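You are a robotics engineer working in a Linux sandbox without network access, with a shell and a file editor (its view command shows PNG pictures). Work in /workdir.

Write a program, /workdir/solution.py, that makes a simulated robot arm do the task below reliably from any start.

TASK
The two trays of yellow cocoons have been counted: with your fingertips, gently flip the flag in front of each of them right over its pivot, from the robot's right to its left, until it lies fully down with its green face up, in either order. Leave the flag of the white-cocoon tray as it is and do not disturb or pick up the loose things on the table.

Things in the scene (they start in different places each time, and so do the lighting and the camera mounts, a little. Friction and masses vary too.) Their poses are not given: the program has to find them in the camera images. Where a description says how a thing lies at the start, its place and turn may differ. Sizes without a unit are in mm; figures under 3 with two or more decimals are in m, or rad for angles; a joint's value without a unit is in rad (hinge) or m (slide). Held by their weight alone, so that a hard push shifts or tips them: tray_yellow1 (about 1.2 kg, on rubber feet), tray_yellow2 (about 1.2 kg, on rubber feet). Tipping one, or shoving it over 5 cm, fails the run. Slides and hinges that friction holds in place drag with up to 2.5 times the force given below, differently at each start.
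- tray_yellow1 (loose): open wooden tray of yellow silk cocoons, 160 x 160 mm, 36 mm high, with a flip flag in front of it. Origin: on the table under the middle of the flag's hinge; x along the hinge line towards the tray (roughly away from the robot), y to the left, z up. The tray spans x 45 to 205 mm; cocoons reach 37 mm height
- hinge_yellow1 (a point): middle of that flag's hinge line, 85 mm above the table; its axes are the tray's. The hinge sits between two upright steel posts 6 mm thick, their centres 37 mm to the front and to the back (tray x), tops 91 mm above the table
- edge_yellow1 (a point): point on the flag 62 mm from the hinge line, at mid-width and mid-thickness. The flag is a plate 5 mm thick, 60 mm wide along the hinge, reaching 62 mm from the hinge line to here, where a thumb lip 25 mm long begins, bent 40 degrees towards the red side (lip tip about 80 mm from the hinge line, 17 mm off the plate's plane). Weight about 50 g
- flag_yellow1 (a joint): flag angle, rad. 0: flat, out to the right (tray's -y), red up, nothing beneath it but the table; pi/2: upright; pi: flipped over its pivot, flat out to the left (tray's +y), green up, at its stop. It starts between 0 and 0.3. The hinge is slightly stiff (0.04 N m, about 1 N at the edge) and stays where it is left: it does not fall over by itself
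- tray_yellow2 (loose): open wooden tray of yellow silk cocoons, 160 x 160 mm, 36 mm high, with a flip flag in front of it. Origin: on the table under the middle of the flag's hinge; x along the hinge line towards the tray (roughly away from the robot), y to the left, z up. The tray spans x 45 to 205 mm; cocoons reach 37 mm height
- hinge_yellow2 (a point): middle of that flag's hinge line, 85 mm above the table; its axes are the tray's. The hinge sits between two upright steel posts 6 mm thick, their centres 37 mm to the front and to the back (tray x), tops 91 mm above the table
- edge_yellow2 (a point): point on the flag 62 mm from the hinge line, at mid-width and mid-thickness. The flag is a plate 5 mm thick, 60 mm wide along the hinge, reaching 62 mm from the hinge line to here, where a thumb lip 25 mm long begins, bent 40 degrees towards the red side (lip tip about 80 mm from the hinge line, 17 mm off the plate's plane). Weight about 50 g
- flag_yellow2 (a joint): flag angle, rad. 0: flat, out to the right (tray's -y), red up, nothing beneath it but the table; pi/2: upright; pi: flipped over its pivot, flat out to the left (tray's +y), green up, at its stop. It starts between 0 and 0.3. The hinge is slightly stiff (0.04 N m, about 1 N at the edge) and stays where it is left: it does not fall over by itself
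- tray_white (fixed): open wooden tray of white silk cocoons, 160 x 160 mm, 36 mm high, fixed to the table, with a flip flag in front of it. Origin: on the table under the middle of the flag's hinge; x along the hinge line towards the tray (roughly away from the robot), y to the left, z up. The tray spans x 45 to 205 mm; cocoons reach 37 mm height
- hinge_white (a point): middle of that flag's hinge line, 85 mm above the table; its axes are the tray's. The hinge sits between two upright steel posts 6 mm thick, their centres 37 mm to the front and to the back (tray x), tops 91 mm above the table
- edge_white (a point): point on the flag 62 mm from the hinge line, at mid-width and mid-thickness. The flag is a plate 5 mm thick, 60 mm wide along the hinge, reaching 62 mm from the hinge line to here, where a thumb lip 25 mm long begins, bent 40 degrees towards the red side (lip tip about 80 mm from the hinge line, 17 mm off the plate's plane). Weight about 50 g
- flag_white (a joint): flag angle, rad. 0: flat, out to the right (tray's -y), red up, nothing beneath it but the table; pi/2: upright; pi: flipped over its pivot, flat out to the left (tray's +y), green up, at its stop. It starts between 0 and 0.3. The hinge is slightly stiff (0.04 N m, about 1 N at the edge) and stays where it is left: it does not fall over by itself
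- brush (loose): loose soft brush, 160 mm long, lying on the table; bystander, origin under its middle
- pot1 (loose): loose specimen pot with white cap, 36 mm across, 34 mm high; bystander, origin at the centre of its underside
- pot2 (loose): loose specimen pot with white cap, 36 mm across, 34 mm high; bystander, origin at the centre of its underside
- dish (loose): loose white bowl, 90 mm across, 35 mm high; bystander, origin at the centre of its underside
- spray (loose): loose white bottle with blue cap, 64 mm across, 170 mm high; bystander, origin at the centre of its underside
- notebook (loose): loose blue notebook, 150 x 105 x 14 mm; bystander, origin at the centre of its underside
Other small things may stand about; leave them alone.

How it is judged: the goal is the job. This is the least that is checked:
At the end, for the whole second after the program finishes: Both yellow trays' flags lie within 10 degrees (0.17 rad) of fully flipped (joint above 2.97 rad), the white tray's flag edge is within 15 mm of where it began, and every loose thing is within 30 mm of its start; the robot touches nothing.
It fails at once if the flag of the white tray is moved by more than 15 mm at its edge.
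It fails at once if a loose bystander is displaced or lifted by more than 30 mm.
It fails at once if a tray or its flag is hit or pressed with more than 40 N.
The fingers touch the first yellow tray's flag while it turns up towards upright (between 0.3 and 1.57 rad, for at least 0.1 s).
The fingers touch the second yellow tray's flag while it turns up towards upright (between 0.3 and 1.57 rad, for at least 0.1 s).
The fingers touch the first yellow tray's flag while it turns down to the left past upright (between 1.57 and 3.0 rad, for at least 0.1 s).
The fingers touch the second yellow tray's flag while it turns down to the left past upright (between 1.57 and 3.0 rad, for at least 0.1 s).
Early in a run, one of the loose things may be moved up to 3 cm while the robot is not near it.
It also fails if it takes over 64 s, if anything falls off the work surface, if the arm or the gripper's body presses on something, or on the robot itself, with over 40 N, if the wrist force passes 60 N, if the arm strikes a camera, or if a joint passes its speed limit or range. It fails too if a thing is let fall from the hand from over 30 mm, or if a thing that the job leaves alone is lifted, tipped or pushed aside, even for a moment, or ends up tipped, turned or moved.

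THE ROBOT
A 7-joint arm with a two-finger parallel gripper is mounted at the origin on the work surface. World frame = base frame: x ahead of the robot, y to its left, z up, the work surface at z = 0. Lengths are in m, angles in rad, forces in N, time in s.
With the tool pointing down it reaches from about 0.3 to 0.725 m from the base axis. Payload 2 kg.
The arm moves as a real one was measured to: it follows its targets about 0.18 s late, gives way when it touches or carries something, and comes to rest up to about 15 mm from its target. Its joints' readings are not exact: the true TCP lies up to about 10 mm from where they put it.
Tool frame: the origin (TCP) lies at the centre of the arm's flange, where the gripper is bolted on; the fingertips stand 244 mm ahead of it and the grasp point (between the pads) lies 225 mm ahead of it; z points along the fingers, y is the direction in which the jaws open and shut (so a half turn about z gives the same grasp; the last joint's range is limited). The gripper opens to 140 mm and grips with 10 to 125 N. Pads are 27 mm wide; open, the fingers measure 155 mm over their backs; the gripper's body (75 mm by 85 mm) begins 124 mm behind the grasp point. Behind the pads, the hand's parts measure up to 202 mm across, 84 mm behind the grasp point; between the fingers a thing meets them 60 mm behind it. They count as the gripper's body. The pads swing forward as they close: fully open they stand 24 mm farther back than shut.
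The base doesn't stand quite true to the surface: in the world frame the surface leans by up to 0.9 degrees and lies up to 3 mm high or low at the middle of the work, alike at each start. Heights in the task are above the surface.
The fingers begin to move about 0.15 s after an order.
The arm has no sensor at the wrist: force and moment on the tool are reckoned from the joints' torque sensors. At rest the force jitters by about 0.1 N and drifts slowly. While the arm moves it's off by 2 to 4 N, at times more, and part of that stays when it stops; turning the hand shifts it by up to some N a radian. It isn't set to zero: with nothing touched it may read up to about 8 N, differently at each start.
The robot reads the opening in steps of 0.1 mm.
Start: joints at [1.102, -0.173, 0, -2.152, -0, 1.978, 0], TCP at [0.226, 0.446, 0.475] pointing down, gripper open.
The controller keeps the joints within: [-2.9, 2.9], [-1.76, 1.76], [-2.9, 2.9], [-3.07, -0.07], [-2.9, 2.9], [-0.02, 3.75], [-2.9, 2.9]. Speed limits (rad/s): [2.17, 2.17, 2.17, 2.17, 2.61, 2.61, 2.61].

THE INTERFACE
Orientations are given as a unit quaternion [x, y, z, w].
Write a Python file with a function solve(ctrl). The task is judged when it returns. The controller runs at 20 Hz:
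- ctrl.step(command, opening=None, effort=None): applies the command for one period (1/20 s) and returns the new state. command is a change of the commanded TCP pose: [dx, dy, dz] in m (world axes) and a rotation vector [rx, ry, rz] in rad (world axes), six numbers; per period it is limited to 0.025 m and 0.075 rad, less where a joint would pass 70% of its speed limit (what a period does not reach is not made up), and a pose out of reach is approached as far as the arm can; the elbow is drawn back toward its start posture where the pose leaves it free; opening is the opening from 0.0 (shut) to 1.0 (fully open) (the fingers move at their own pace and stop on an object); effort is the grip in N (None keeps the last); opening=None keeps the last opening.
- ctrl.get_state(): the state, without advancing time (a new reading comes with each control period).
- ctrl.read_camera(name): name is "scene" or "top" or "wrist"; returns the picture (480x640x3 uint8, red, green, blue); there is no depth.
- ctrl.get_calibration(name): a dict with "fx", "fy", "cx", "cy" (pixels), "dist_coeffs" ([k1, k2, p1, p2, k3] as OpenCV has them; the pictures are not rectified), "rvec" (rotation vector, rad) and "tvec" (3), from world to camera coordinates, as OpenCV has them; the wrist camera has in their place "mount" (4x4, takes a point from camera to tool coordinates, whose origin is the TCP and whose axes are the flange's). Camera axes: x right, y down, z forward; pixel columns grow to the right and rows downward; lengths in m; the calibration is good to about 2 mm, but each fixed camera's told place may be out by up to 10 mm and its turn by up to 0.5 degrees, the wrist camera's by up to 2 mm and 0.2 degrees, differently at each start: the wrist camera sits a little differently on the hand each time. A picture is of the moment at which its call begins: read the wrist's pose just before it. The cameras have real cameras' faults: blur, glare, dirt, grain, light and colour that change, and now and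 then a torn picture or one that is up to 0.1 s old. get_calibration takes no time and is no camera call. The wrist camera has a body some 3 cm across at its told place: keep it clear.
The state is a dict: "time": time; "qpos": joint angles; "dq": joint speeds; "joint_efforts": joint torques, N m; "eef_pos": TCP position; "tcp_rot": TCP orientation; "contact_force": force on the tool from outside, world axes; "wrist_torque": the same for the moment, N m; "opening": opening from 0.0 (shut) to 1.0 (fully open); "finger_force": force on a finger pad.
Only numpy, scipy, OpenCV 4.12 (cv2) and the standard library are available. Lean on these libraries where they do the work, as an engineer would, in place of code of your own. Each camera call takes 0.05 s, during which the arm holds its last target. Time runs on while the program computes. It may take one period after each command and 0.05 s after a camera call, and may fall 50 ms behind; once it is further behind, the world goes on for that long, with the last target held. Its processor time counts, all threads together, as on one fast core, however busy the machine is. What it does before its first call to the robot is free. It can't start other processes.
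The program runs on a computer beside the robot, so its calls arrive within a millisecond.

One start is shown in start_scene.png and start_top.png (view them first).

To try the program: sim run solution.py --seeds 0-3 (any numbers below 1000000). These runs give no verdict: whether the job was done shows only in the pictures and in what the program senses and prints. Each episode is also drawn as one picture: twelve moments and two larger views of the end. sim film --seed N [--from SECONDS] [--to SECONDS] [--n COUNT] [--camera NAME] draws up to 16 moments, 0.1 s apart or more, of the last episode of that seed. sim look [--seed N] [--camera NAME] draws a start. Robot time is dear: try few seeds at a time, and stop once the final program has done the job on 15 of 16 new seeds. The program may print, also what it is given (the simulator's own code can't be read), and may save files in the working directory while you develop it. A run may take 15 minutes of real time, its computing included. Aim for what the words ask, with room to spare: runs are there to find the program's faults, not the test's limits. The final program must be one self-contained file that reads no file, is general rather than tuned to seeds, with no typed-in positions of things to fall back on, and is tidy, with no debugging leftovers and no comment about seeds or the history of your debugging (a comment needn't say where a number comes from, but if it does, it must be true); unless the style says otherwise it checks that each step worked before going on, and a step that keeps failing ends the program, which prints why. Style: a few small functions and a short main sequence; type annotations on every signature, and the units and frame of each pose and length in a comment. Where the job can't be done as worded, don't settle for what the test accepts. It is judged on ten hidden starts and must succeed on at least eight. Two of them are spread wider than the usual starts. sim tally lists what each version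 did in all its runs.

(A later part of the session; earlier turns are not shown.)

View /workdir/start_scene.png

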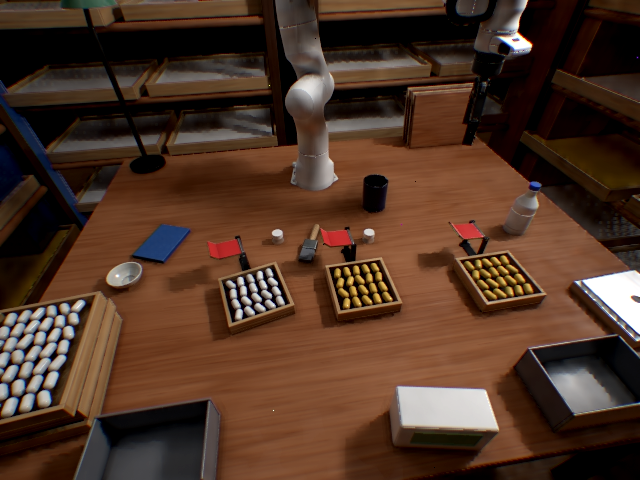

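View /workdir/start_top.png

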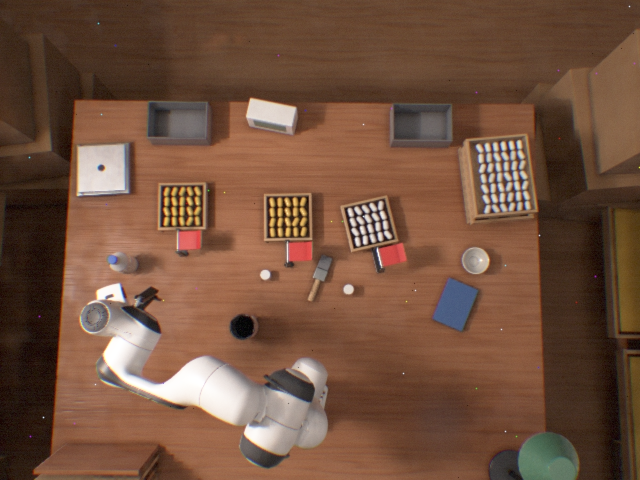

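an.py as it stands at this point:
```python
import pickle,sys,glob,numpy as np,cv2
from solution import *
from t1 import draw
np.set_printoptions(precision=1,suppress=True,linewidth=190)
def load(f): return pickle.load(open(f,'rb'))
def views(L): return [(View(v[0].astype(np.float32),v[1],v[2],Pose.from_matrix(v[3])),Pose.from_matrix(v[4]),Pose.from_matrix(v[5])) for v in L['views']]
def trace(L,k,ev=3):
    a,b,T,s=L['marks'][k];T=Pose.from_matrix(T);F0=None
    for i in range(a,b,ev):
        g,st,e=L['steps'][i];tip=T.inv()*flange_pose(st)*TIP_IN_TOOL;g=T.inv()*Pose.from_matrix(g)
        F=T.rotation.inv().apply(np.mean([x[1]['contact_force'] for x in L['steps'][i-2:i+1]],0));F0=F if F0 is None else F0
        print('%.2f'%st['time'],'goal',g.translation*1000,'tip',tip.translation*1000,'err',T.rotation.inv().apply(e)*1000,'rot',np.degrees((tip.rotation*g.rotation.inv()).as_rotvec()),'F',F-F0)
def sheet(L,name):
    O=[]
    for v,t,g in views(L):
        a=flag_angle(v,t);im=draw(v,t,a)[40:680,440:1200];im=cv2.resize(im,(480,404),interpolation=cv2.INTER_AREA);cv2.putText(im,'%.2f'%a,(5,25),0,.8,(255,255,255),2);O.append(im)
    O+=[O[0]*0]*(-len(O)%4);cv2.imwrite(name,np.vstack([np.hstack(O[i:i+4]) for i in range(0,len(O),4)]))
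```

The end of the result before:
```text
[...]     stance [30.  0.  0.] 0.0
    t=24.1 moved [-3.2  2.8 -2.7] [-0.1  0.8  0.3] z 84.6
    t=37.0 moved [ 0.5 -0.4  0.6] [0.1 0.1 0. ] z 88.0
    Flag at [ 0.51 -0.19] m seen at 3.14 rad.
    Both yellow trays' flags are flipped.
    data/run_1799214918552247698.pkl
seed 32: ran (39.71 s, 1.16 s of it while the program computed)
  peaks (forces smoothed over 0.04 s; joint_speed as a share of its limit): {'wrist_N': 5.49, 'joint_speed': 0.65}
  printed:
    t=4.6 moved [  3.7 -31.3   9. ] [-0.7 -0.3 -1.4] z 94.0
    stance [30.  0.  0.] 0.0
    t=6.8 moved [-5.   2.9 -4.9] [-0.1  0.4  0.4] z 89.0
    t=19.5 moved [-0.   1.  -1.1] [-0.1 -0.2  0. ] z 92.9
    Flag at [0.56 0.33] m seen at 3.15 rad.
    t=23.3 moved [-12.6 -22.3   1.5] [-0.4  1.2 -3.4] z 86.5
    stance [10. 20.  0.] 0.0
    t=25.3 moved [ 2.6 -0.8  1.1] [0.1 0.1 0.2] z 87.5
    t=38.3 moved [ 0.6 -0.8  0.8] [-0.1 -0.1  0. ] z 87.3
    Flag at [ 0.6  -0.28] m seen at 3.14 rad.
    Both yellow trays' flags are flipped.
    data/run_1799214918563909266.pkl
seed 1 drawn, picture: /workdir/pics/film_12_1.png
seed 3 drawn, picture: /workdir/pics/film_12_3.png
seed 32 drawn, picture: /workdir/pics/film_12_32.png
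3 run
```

```bash
cd /workdir; python3 -c "
from an import *
L=load('data/run_1799214918690459587.pkl');trace(L,1,4);print();L=load('data/run_1799214918563909266.pkl');trace(L,1,4);sheet(L,'m.png')" | cut -c1-170; sim film --seed 3 --from 7.5 --to 17.5 --n 16 --camera scene; sim tally
```

View /workdir/m.png

View /workdir/pics/film_12_3.png

```text
22.30 goal [  0.6 -59.4 125. ] tip [  4.6 -59.6 125.5] err [-3.9  0.5 -0.1] rot [-0.1 -0.   0.2] F [0. 0. 0.]
22.50 goal [  0.6 -65.8 114.8] tip [  0.5 -62.3 124.6] err [-1.8  1.8 -0.3] rot [-1.8 -0.   0.1] F [0.2 0.3 0.3]
22.70 goal [  0.6 -79.1  93.7] tip [ -3.1 -65.7 115.1] err [ 4.  -1.3 -3.9] rot [-3.8 -0.1 -0. ] F [0.  1.2 0.5]
22.90 goal [  0.6 -95.6  67.3] tip [  0.2 -79.1  90.3] err [ 0.9 -4.8 -4.3] rot [-4.9 -0.1  0. ] F [0.4 1.2 0.8]
23.10 goal [   0.6 -111.1   42.8] tip [  -2.3 -100.4   57.6] err [ 2.  -0.2  2. ] rot [-4.5  0.5 -0.1] F [-0.  -0.1 -0. ]
23.30 goal [   0.6 -121.2   26.6] tip [  -0.9 -114.1   35.6] err [2.6 0.3 3.1] rot [-2.8  0.8 -0.2] F [ 0.7 -1.3  0. ]
23.50 goal [   0.6 -123.7   22.6] tip [   2.5 -123.9   23.2] err [-1.6  0.3  0.6] rot [-0.7  0.9 -0.2] F [ 0.6 -0.4 -0.3]
23.70 goal [   0.6 -123.7   22.6] tip [   2.9 -127.9   18.2] err [-1.9  3.5  3.7] rot [ 0.4  0.6 -0.4] F [ 1.  -1.3 -0.8]
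23.90 goal [   0.6 -123.7   22.6] tip [   6.9 -126.7   22.1] err [-1.9  3.5  3.7] rot [ 0.7 -0.1 -0.2] F [ 0.8 -1.5 -0.7]
24.10 goal [   0.6 -123.7   22.6] tip [  10.1 -125.2   23.5] err [-1.9  3.5  3.7] rot [ 1.  -0.7 -0.1] F [-0.7 -1.5 -1.2]
24.30 goal [   0.6 -123.7   22.6] tip [  11.3 -124.3   24.2] err [-1.9  3.5  3.7] rot [ 1.3 -1.1 -0.1] F [-0.4 -0.7  0.1]
24.75 goal [   0.6 -122.5   20.9] tip [   8.9 -125.3   24. ] err [-10.1   0.5  -1.7] rot [ 1.3 -1.2  0. ] F [ 1.1  0.2 -0.6]
24.95 goal [   0.5 -117.7   13.7] tip [   0.7 -128.4   20.9] err [-1.2  6.4 -1.3] rot [ 1.4 -0.8 -0.3] F [ 0.9 -1.6  0.1]
25.15 goal [   0.3 -110.4    2.8] tip [   5.3 -118.6   10.7] err [-3.2  4.   0. ] rot [ 1.7 -1.2  0. ] F [ 0.4 -1.3  0.1]
25.35 goal [   0.2 -102.5   -8.9] tip [   3.5 -109.6   -0.8] err [-4.8  0.8  0.9] rot [ 1.6 -1.   0.3] F [ 1.3 -0.5 -0.5]
25.55 goal [  0.1 -96.2 -18.3] tip [  -0.4 -103.2  -10.5] err [ 0.5  2.7 -0.9] rot [ 1.4 -0.8  0.1] F [ 0.6 -1.6 -0.7]
25.75 goal [  0.  -93.2 -22.8] tip [  1.9 -93.9 -20.6] err [-1.6 -0.4  0. ] rot [ 1.4 -0.9  0.4] F [ 1.7 -0.5 -0.2]
25.95 goal [  0.  -91.  -21.8] tip [ -0.4 -91.5 -24.7] err [-0.2 -1.8  2. ] rot [ 1.2 -0.7  0.6] F [ 0.7 -0.2 -1.1]
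26.15 goal [  0.  -84.5 -18. ] tip [  0.  -91.1 -20.5] err [0.4 0.9 0.1] rot [ 1.  -0.8  0.7] F [ 0.1 -1.8 -1.2]
26.35 goal [  0.  -80.9 -16. ] tip [  1.3 -83.8 -16.9] err [-1.2  1.5 -0.6] rot [ 0.9 -1.   0.9] F [ 1.1 -1.9 -0.5]
26.55 goal [  0.  -80.6 -13. ] tip [ -0.7 -78.8 -15.3] err [ 0.1 -1.6 -0.2] rot [ 0.8 -0.8  0.9] F [ 0.4 -1.7 -1.1]
26.75 goal [  0.  -79.3  -4.8] tip [ -0.8 -79.9 -12.6] err [ 1.  -1.   0.4] rot [ 0.5 -0.7  0.8] F [ 0.1 -1.7  0.1]
26.95 goal [  0.  -76.5   6.3] tip [  2.1 -80.8  -5.6] err [-1.3  1.3  3.4] rot [ 0.  -0.9  0.5] F [ 0.1 -1.  -1.6]
27.15 goal [  0.  -72.3  17.1] tip [  2.2 -79.2   8.1] err [-2.5  3.5  1.6] rot [-0.4 -1.   0.4] F [ 0.9 -2.7 -2.2]
27.35 goal [  0.  -68.2  25.1] tip [  1.8 -74.5  19.6] err [-1.8  3.4  0.1] rot [-0.8 -1.   0.3] F [ 1.  -2.  -1.7]
27.55 goal [  0.  -66.   28.8] tip [  1.3 -70.7  27.1] err [-1.4  3.4 -0.5] rot [-1.  -1.1  0.1] F [ 1.4 -3.7 -2. ]
27.75 goal [  0.  -67.7  27.9] tip [  0.1 -67.1  29.6] err [-0.4  1.8 -0.6] rot [-1.  -1.   0.1] F [ 1.7 -3.1 -0.2]
27.95 goal [  0.  -72.8  25. ] tip [ -0.4 -66.8  29.5] err [ 0.3 -0.9 -1.6] rot [-1.  -0.9 -0. ] F [ 2.3 -1.9 -0.2]
28.15 goal [  0.  -74.4  23.7] tip [ -3.8 -66.3  27.5] err [ 2.3 -6.2 -3.6] rot [-0.6 -0.6 -0.1] F [ 2.  -1.5  0.1]
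28.35 goal [  0.  -71.6  18.8] tip [ -5.8 -68.   21.6] err [ 6.4 -7.5  0.9] rot [-0.1 -0.1 -0.1] F [ 0.8 -0.9  0. ]
28.55 goal [  0.  -66.5   9.8] tip [ -0.7 -69.4  17.9] err [ 1.5 -1.6 -0.1] rot [ 0.1 -0.2  0.1] F [ 0.3 -1.7 -0.1]
28.75 goal [  0.  -61.6   1.4] tip [ -0.  -65.4  12.4] err [-0.1 -0.2 -4.5] rot [0.7 0.  0.3] F [ 0.4 -1.3 -0.5]
28.95 goal [  0.  -59.7  -2. ] tip [ -0.5 -61.5  -0.1] err [ 0.5  1.1 -1.8] rot [0.9 0.2 0.1] F [ 0.9 -0.7 -0.5]
29.15 goal [  0.  -59.5  -1.2] tip [ -0.1 -58.2  -4.6] err [ 0.4 -1.3  2.8] rot [1.  0.3 0.2] F [ 1.8  0.1 -1. ]
29.35 goal [  0.  -58.8   1.1] tip [  0.5 -58.7  -3. ] err [-0.3 -1.   2.4] rot [0.9 0.2 0.2] F [-0.1 -0.5 -0.4]
29.55 goal [  0.  -57.5   4.8] tip [  1.3 -60.2   0.5] err [-1.   1.   1.6] rot [ 0.6 -0.   0.2] F [ 0.9 -0.8  0.2]
29.75 goal [  0.  -55.5   9.7] tip [  2.3 -60.9   5. ] err [-2.2  3.6  0.9] rot [ 0.2 -0.2  0.2] F [ 0.  -1.6 -0.7]
29.95 goal [  0.  -52.5  15.6] tip [  1.  -56.5  10.1] err [-1.4  2.3  1.1] rot [ 0.1 -0.2  0.2] F [ 1.2 -1.  -1.2]
30.15 goal [  0.  -48.2  22.1] tip [  0.7 -54.1  15.5] err [-0.8  2.2  1.3] rot [-0.1 -0.2  0.1] F [-0.3 -1.7 -1.9]
30.35 goal [  0.  -42.7  28.8] tip [  0.7 -50.3  21.4] err [-0.8  3.3  2.5] rot [-0.3 -0.2  0.1] F [ 0.8 -1.4 -2.5]
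30.55 goal [  0.1 -36.7  35.4] tip [  0.5 -43.   29.9] err [-0.6  2.4  1. ] rot [ 1.2 -0.2  0.1] F [ 2.  -1.3 -2.6]
30.75 goal [  0.2 -31.2  41.2] tip [  0.3 -33.9  38.5] err [-0.3 -1.  -1.4] rot [3.3 0.  0.2] F [ 0.7 -1.2 -2.4]
30.95 goal [  0.3 -24.3  46. ] tip [  0.6 -30.5  42.4] err [-0.3  0.2 -0.4] rot [3.7 0.1 0.2] F [ 0.8 -2.3 -3. ]
31.15 goal [  0.4 -16.4  48. ] tip [  1.  -23.1  46.8] err [-0.6  1.1  0.4] rot [3.8 0.2 0.2] F [-0.  -1.7 -3.3]
31.35 goal [ 0.5 -8.5 48.4] tip [  1.6 -13.9  50.8] err [-1.  -0.4 -2.2] rot [3.6 0.2 0.2] F [ 0.8 -3.1 -2. ]
31.55 goal [ 0.6 -1.  47.4] tip [ 2.1 -6.6 51.8] err [-1.4 -0.1 -3.2] rot [ 3.5 -0.   0. ] F [ 0.3 -3.2  1. ]
31.75 goal [ 0.8  5.9 45.1] tip [ 1.9  1.7 49.8] err [-1.4 -0.4 -3.4] rot [ 3.3 -0.2 -0.1] F [ 1.  -1.5  1.7]
31.95 goal [ 0.8 11.9 41.7] tip [ 0.9  9.7 44.9] err [-0.4 -2.1 -0.9] rot [ 3.2 -0.1 -0.1] F [ 1.2 -0.4  1.9]
32.15 goal [ 0.8 17.2 37.4] tip [ 0.7 14.7 41.6] err [ 0.1 -1.7 -0.7] rot [ 3.   0.  -0.1] F [ 1.3 -0.5  2.1]
32.35 goal [ 0.8 21.5 33.1] tip [ 0.6 19.9 37.1] err [ 0.2 -1.3 -1. ] rot [ 2.7  0.1 -0.1] F [ 1.1 -0.2  2.9]
32.55 goal [ 0.8 24.8 28.8] tip [ 0.5 24.6 31.4] err [ 0.3 -2.2  0.4] rot [ 2.4  0.2 -0.1] F [0.9 0.  2.1]
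32.75 goal [ 0.8 27.1 25. ] tip [ 0.  26.7 27.6] err [ 0.7 -1.5  0.4] rot [ 2.   0.3 -0.1] F [1.2 0.1 2.3]
32.95 goal [ 0.8 28.7 21.7] tip [ 0.2 28.7 24.1] err [ 0.8 -0.9 -0.1] rot [ 1.6  0.3 -0.2] F [1.6 0.7 2.5]
33.15 goal [ 0.8 29.6 19.3] tip [ 0.5 30.4 20.3] err [ 0.3 -1.5  0.6] rot [ 1.1  0.3 -0.2] F [1.1 1.4 1.5]
33.35 goal [ 0.8 30.1 17.7] tip [ 0.2 30.7 18.2] err [ 0.7 -1.   0.8] rot [ 0.2  0.3 -0.2] F [1.6 1.5 2. ]
33.55 goal [ 0.8 30.2 17.1] tip [ 0.3 31.  17.5] err [ 0.6 -0.9 -0. ] rot [-0.   0.3 -0.2] F [0.8 1.3 1. ]
33.75 goal [ 0.8 30.  15.3] tip [ 0.3 31.1 17. ] err [ 0.6 -0.9 -0. ] rot [-0.1  0.3 -0.2] F [0.8 1.  1. ]
33.95 goal [ 0.8 29.7 12.9] tip [ 0.3 31.3 16.2] err [ 0.6 -0.9 -0. ] rot [-0.2  0.2 -0.2] F [1.  1.5 0.9]
34.15 goal [ 0.8 29.4 10.5] tip [-0.2 31.2 14.9] err [ 0.6 -0.9 -0. ] rot [-0.3  0.1 -0.2] F [2.3 1.4 1.3]
34.35 goal [ 0.8 29.1  8.2] tip [-0.8 31.  13.6] err [ 0.6 -0.9 -0. ] rot [-0.4  0.1 -0.2] F [1.9 0.8 2.2]
34.55 goal [ 0.8 28.8  5.8] tip [-1.4 30.9 12.4] err [ 0.6 -0.9 -0. ] rot [-0.5  0.  -0.2] F [1.4 1.2 2.3]
34.75 goal [ 0.8 28.5  3.4] tip [-1.8 30.7 11.2] err [ 0.6 -0.9 -0. ] rot [-0.6 -0.1 -0.2] F [1.5 1.7 2.6]
34.95 goal [ 0.8 28.3  1. ] tip [-1.7 30.7 11.2] err [ 0.6 -0.9 -0. ] rot [-0.6 -0.1 -0.2] F [1.4 2.1 3.9]
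35.15 goal [-1.7 31.9 19.9] tip [-1.7 30.8 11.2] err [-0.1 -0.   0. ] rot [-0. -0.  0.] F [0.6 2.3 5.4]
35.35 goal [-1.7 34.  35.8] tip [-2. 31. 12.] err [-0.2  1.1  8.3] rot [-0.  0. -0.] F [0.3 0.8 0.3]
35.55 goal [-1.8 34.7 42. ] tip [-6.  32.5 27.9] err [ 3.9  1.6 14.5] rot [-0.4  0.6 -0. ] F [-0.4  1.1 -2.6]
35.75 goal [-2.3 34.3 65.3] tip [-2.7 32.8 52.9] err [ 1.8  2.1 -6.5] rot [-1.3  0.4  0.3] F [0.  1.  0.5]
35.95 goal [ -3.1  33.7 102.5] tip [-4.8 33.5 62.1] err [1.3 0.6 6.5] rot [-1.3  0.7  0.1] F [ 0.8  1.7 -1.7]
36.15 goal [ -3.7  33.3 125.8] tip [ -4.6  30.3 105.2] err [ 2.5  2.6 12. ] rot [-1.4  0.9 -1.2] F [ 0.1  0.7 -3. ]

23.38 goal [ 10.5 -62.1 121.9] tip [ 16.9 -60.  123.9] err [-6.2 -1.8 -1.5] rot [ 1.3 -1.3  1. ] F [0. 0. 0.]
23.57 goal [  8.7 -68.9 110.2] tip [ 12.1 -62.4 122.4] err [-3.7 -0.9 -1.3] rot [ 1.3 -1.8  1.2] F [ 0.8 -0.2 -0.2]
23.77 goal [  5.2 -82.5  86.8] tip [  6.2 -69.4 110.3] err [ 1.9 -1.7 -4.9] rot [ 1.  -2.4  1.7] F [-0.9  0.3  1.4]
23.98 goal [  1.2 -98.1  59.9] tip [  6.2 -82.1  80.3] err [-1.3 -4.2 -2.2] rot [ 0.7 -2.6  2.7] F [0.6 0.3 0.8]
24.18 goal [  -2.  -110.4   38.8] tip [   0.5 -100.6   50. ] err [-1.1 -2.6  3.7] rot [ 0.6 -2.1  2.8] F [ 0.   0.1 -0.1]
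24.38 goal [  -3.2 -115.    30.8] tip [  -2.8 -115.5   35. ] err [0.7 3.1 1.1] rot [ 0.2 -1.4  2.2] F [-0.6 -0.2 -0. ]
24.57 goal [  -3.2 -115.    30.8] tip [  -1.  -115.5   29.3] err [-1.7  0.7  0.9] rot [ 0.3 -0.8  1.9] F [-0.6 -0.6  0.1]
24.77 goal [  -3.2 -115.    30.8] tip [  -1.9 -116.6   30.1] err [-1.7  0.7  0.9] rot [ 0.3 -0.6  1.7] F [-0.2  1.7  0.6]
24.98 goal [  -3.2 -115.    30.8] tip [  -3.3 -117.4   30.6] err [-1.7  0.7  0.9] rot [ 0.3 -0.6  1.6] F [-0.3  0.1 -0. ]
25.43 goal [  -3.  -114.5   28.4] tip [  -2.4 -117.4   31. ] err [-0.3  2.3 -0.1] rot [ 0.3 -0.7  1.6] F [ 0.3  0.6 -0.8]
25.62 goal [  -2.4 -112.5   18.8] tip [  -0.  -118.4   29.9] err [-2.6  3.6 -2.4] rot [-0.  -0.7  1.4] F [0.1 0.8 0.4]
25.82 goal [  -1.5 -109.7    5. ] tip [  -0.2 -117.5   15.8] err [-2.4  5.7 -2. ] rot [-0.1 -0.7  0.8] F [-0.3  0.   0.6]
26.02 goal [  -0.6 -107.    -8.2] tip [   0.7 -112.1   -3.2] err [-1.6  3.9  4.4] rot [ 0.2 -0.5  0.2] F [-0.7  0.3 -0.3]
26.23 goal [  -0.1 -105.4  -16.1] tip [   1.9 -107.9  -10.7] err [-2.6  1.6  1.5] rot [ 0.3 -0.5  0.1] F [0.7 0.3 1.7]
26.43 goal [   0.  -104.1  -17. ] tip [  -0.2 -106.5  -16.2] err [-0.4  1.4 -1.7] rot [ 0.3 -0.3 -0.1] F [-0.1 -0.5 -0.1]
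26.62 goal [  0.  -97.3 -15.8] tip [   0.5 -103.7  -20.6] err [0.1 0.7 3.3] rot [ 0.3 -0.3 -0.1] F [ 0.8 -0.3  0.9]
26.82 goal [  0.  -91.6 -14.8] tip [  2.5 -98.1 -14.8] err [-2.4  2.4  0.9] rot [ 0.2 -0.5  0.1] F [ 0.7 -0.7 -0.4]
27.02 goal [  0.  -91.2 -13.4] tip [ -0.1 -91.4 -11.7] err [-0.8  1.3 -3.4] rot [ 0.2 -0.4 -0. ] F [-0.3  0.1  0.8]
27.23 goal [  0.  -90.2  -7.7] tip [ -1.5 -88.3 -14.9] err [ 1.5 -2.6  1.2] rot [ 0.3 -0.2  0. ] F [-0.9 -0.4  0.6]
27.43 goal [ -0.  -87.9   1.7] tip [  0.1 -89.4  -9. ] err [ 0.4 -1.5  3.9] rot [-0.2 -0.3  0.2] F [0.6 0.3 0. ]
27.62 goal [  0.  -83.8  13.3] tip [  1.7 -90.6   5.9] err [-1.4  2.7 -0.3] rot [-0.9 -0.7  0.5] F [ 0.7  0.2 -0.1]
27.82 goal [  0.  -77.7  25.5] tip [  1.3 -87.   17.5] err [-1.5  4.2 -1.7] rot [-1.  -0.8  0.5] F [ 0.3 -2.8 -0.7]
28.02 goal [  0.  -70.2  36.5] tip [  1.1 -81.4  28.8] err [-1.2  5.5 -0.2] rot [-1.2 -0.8  0.3] F [ 1.6 -3.5  0.1]
28.23 goal [  0.  -62.7  45.1] tip [  0.7 -71.9  41.9] err [-0.8  4.3 -2.3] rot [-1.3 -0.8  0.2] F [ 0.5 -3.3  0.7]
28.43 goal [  0.  -56.6  50.8] tip [  0.  -61.8  50.6] err [-0.3  1.6 -4.2] rot [-1.2 -0.7  0.3] F [ 0.4 -3.7  2.7]
28.62 goal [  0.  -53.2  53.5] tip [ -0.6 -56.9  53.7] err [ 0.6  1.1 -2.3] rot [-1.1 -0.6  0.2] F [ 3.  -3.7  2.6]
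28.82 goal [  0.  -53.7  53.7] tip [ -0.7 -54.   55.8] err [ 0.7  1.5 -1.8] rot [-1.  -0.5  0.1] F [ 2.4 -4.9  2.5]
29.02 goal [  0.  -59.2  52.7] tip [ -0.7 -53.2  56.4] err [ 0.7 -0.5 -2.7] rot [-1.  -0.5  0.1] F [ 0.8 -4.3  3.6]
29.23 goal [  0.  -62.6  52.1] tip [ -1.3 -53.3  55.1] err [ 1.  -5.9 -3.2] rot [-0.9 -0.5 -0. ] F [ 0.4 -4.1  3.9]
29.43 goal [  0.  -61.9  48.2] tip [ -3.2 -53.9  47.1] err [ 2.8 -8.8  2.4] rot [-0.3 -0.2 -0.1] F [-0.2 -0.2  2.2]
29.62 goal [  0.  -60.2  38.3] tip [ -2.5 -55.5  41. ] err [ 2.9 -7.3  6.6] rot [0.4 0.1 0.2] F [1.6 0.2 1. ]
29.82 goal [  0.  -58.4  27.7] tip [ -1.6 -57.7  38.1] err [ 1.5 -2.1 -1.5] rot [0.6 0.1 0.2] F [ 0.5 -0.1  1.3]
30.02 goal [  0.  -57.4  21.9] tip [ -1.3 -56.1  25.7] err [ 1.6 -2.4 -1.6] rot [1.3 0.3 0.2] F [-0.1  0.2  0.9]
30.23 goal [  0.  -57.   22.1] tip [  0.1 -56.4  17. ] err [ 0.1 -1.   4.3] rot [1.4 0.4 0. ] F [ 0.5 -1.2 -1.1]
30.43 goal [  0.  -55.7  23.9] tip [  0.8 -57.   19.7] err [-0.6 -0.3  3.4] rot [1.2 0.3 0.1] F [1.6 0.8 0.2]
30.62 goal [  0.  -53.2  27. ] tip [  1.7 -58.2  24.6] err [-1.4  2.2  0.4] rot [0.9 0.1 0.1] F [ 1.3 -0.2 -0.5]
30.82 goal [  0.  -49.4  31.2] tip [  1.7 -55.8  27.3] err [-2.   3.8  0.1] rot [0.8 0.1 0.2] F [ 0.4 -0.3 -0.5]
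31.02 goal [ -0.1 -44.3  36. ] tip [  0.6 -49.8  31. ] err [-0.8  1.7  1.6] rot [1.1 0.2 0.3] F [-0.7 -0.8 -1. ]
31.23 goal [ -0.4 -37.8  41. ] tip [  0.4 -46.9  36.9] err [-0.5  3.6  0.5] rot [1.4 0.1 0.2] F [ 0.5 -1.  -0.4]
31.43 goal [ -0.7 -30.   45.6] tip [  0.4 -39.8  42. ] err [-0.8  4.1  0.4] rot [1.4 0.1 0.1] F [ 0.7 -1.1 -1.9]
31.62 goal [ -1.  -20.8  48.5] tip [  0.4 -28.9  47.2] err [-1.1  1.7 -0.5] rot [1.5 0.2 0.2] F [ 0.1 -1.9 -1.4]
31.82 goal [ -1.4 -12.4  49. ] tip [  0.3 -19.7  49.8] err [-1.4  0.9 -0.8] rot [1.4 0.2 0.2] F [ 1.2 -1.7 -0.1]
32.02 goal [-1.8 -3.8 48. ] tip [ -0.7 -12.5  50.3] err [-1.1  2.2 -1.3] rot [ 1.3  0.3 -0. ] F [ 1.4 -2.   0.1]
32.23 goal [-2.1  4.5 45.6] tip [-1.9 -2.3 48.5] err [-0.   1.3 -1.1] rot [ 1.3  0.4 -0.1] F [ 1.  -2.   1.5]
32.42 goal [-2.5 12.  42. ] tip [-2.3  7.6 45.2] err [-0.  -1.  -0.6] rot [ 1.3  0.5 -0. ] F [ 1.1 -0.5  0.9]
32.62 goal [-2.6 18.4 37.5] tip [-3.2 14.4 40.7] err [ 0.5 -0.9  0. ] rot [ 1.3  0.6 -0.1] F [ 1.1 -0.3  1.3]
32.83 goal [-2.6 23.6 32.6] tip [-3.1 20.6 36. ] err [ 0.7 -0.7  0.3] rot [ 1.2  0.6 -0.1] F [ 0.6 -0.6  1. ]
33.02 goal [-2.6 27.7 27.7] tip [-2.7 25.7 30.8] err [ 0.2 -1.   0.5] rot [ 1.1  0.6 -0.1] F [ 1.2 -0.3  1.8]
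33.23 goal [-2.6 30.7 23.1] tip [-2.8 29.4 26. ] err [ 0.1 -0.8  0.6] rot [ 1.   0.5 -0.3] F [ 1.7 -0.8  0.9]
33.42 goal [-2.6 32.7 19. ] tip [-3.  32.1 21.6] err [ 0.4 -0.8  0.4] rot [ 0.8  0.5 -0.4] F [ 1.4 -0.6  1.9]
33.62 goal [-2.6 34.  15.9] tip [-2.8 34.  17.7] err [ 0.2 -0.9  0.4] rot [ 0.7  0.4 -0.5] F [ 0.9 -0.9  0.8]
33.83 goal [-2.6 34.6 13.7] tip [-2.8 35.1 14.7] err [ 0.1 -0.9  0.5] rot [ 0.3  0.3 -0.6] F [1.2 0.  0.9]
34.02 goal [-2.6 34.9 12.8] tip [-3.1 35.8 13.2] err [ 0.4 -1.1  0.3] rot [ 0.2  0.3 -0.8] F [0.8 0.4 0.7]
34.23 goal [-2.6 34.7 11.5] tip [-3.1 35.9 13. ] err [ 0.4 -1.1  0.2] rot [ 0.2  0.3 -0.8] F [1.4 0.7 0.4]
34.42 goal [-2.6 34.5  9.2] tip [-3.2 36.  12.5] err [ 0.4 -1.1  0.2] rot [ 0.2  0.2 -0.8] F [1.6 0.5 0.3]
34.62 goal [-2.6 34.2  6.8] tip [-3.7 36.5 11.4] err [ 0.4 -1.1  0.2] rot [ 0.2  0.2 -0.8] F [ 2.5 -0.4  1.2]
34.83 goal [-2.6 33.9  4.4] tip [-4.2 37.1 10.1] err [ 0.4 -1.1  0.2] rot [ 0.2  0.2 -0.8] F [ 0.7 -0.7  0.7]
35.02 goal [-2.6 33.6  2. ] tip [-4.8 37.6  8.9] err [ 0.4 -1.1  0.2] rot [ 0.2  0.2 -0.8] F [ 1.1 -0.6  0.6]
35.23 goal [-2.6 33.3 -0.4] tip [-4.9 37.7  8.3] err [ 0.4 -1.1  0.2] rot [ 0.1  0.1 -0.8] F [-0.1  0.8  3.7]
35.42 goal [-7.4 38.6 15.3] tip [-4.9 37.6  8.2] err [-0.   0.   0.1] rot [-0.  -0.1 -0. ] F [-0.1  1.1  4.7]
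35.62 goal [-12.5  40.4  29.3] tip [-5.7 36.6  9.9] err [-2.3  1.3  6.4] rot [-0.1 -0.1 -0.1] F [1.2 1.2 0.4]
35.83 goal [-15.   41.2  36.3] tip [-11.7  36.5  26.1] err [-2.4  4.4  9.3] rot [-0.2 -0.3 -0.3] F [ 1.1 -0.5 -1.8]
36.02 goal [-15.4  41.1  52.5] tip [-15.5  41.5  46.3] err [-0.1  1.2 -6.9] rot [-0.4 -0.6  0. ] F [ 0.6  0.7 -0.2]
36.23 goal [-16.2  40.9  88.9] tip [-16.4  44.8  50.2] err [ 0.6 -3.   3.6] rot [-0.3 -0.6  0.2] F [ 0.8 -0.1 -0.6]
36.42 goal [-16.9  40.8 118.1] tip [-17.3  42.7  86.9] err [ 1.4 -3.2 16.7] rot [-0.2 -0.4  1.2] F [ 0.1 -0.5 -2.5]
picture: /workdir/pics/part_2_3.png
version 1, probe.py: 2 runs, on seeds 0-1; peak wrist force 0 N, highest fall 0 mm, largest shift of a thing to be left alone 0 mm
version 2, probe2.py: 3 runs, on seeds 0-2; peak wrist force 3 N, highest fall 0 mm, largest shift of a thing to be left alone 0 mm
version 3, dbg.py: 2 runs, on seeds 0-1; peak wrist force 12 N, highest fall 0 mm, largest shift of a thing to be left alone 0 mm
version 4, dbg.py: 2 runs, on seeds 0-1; peak wrist force 11 N, highest fall 0 mm, largest shift of a thing to be left alone 0 mm
version 5, dbg.py: 3 runs, on seeds 1,3,32; peak wrist force 6 N, highest fall 0 mm, largest shift of a thing to be left alone 0 mm
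The program as it stands hasn't run.
```

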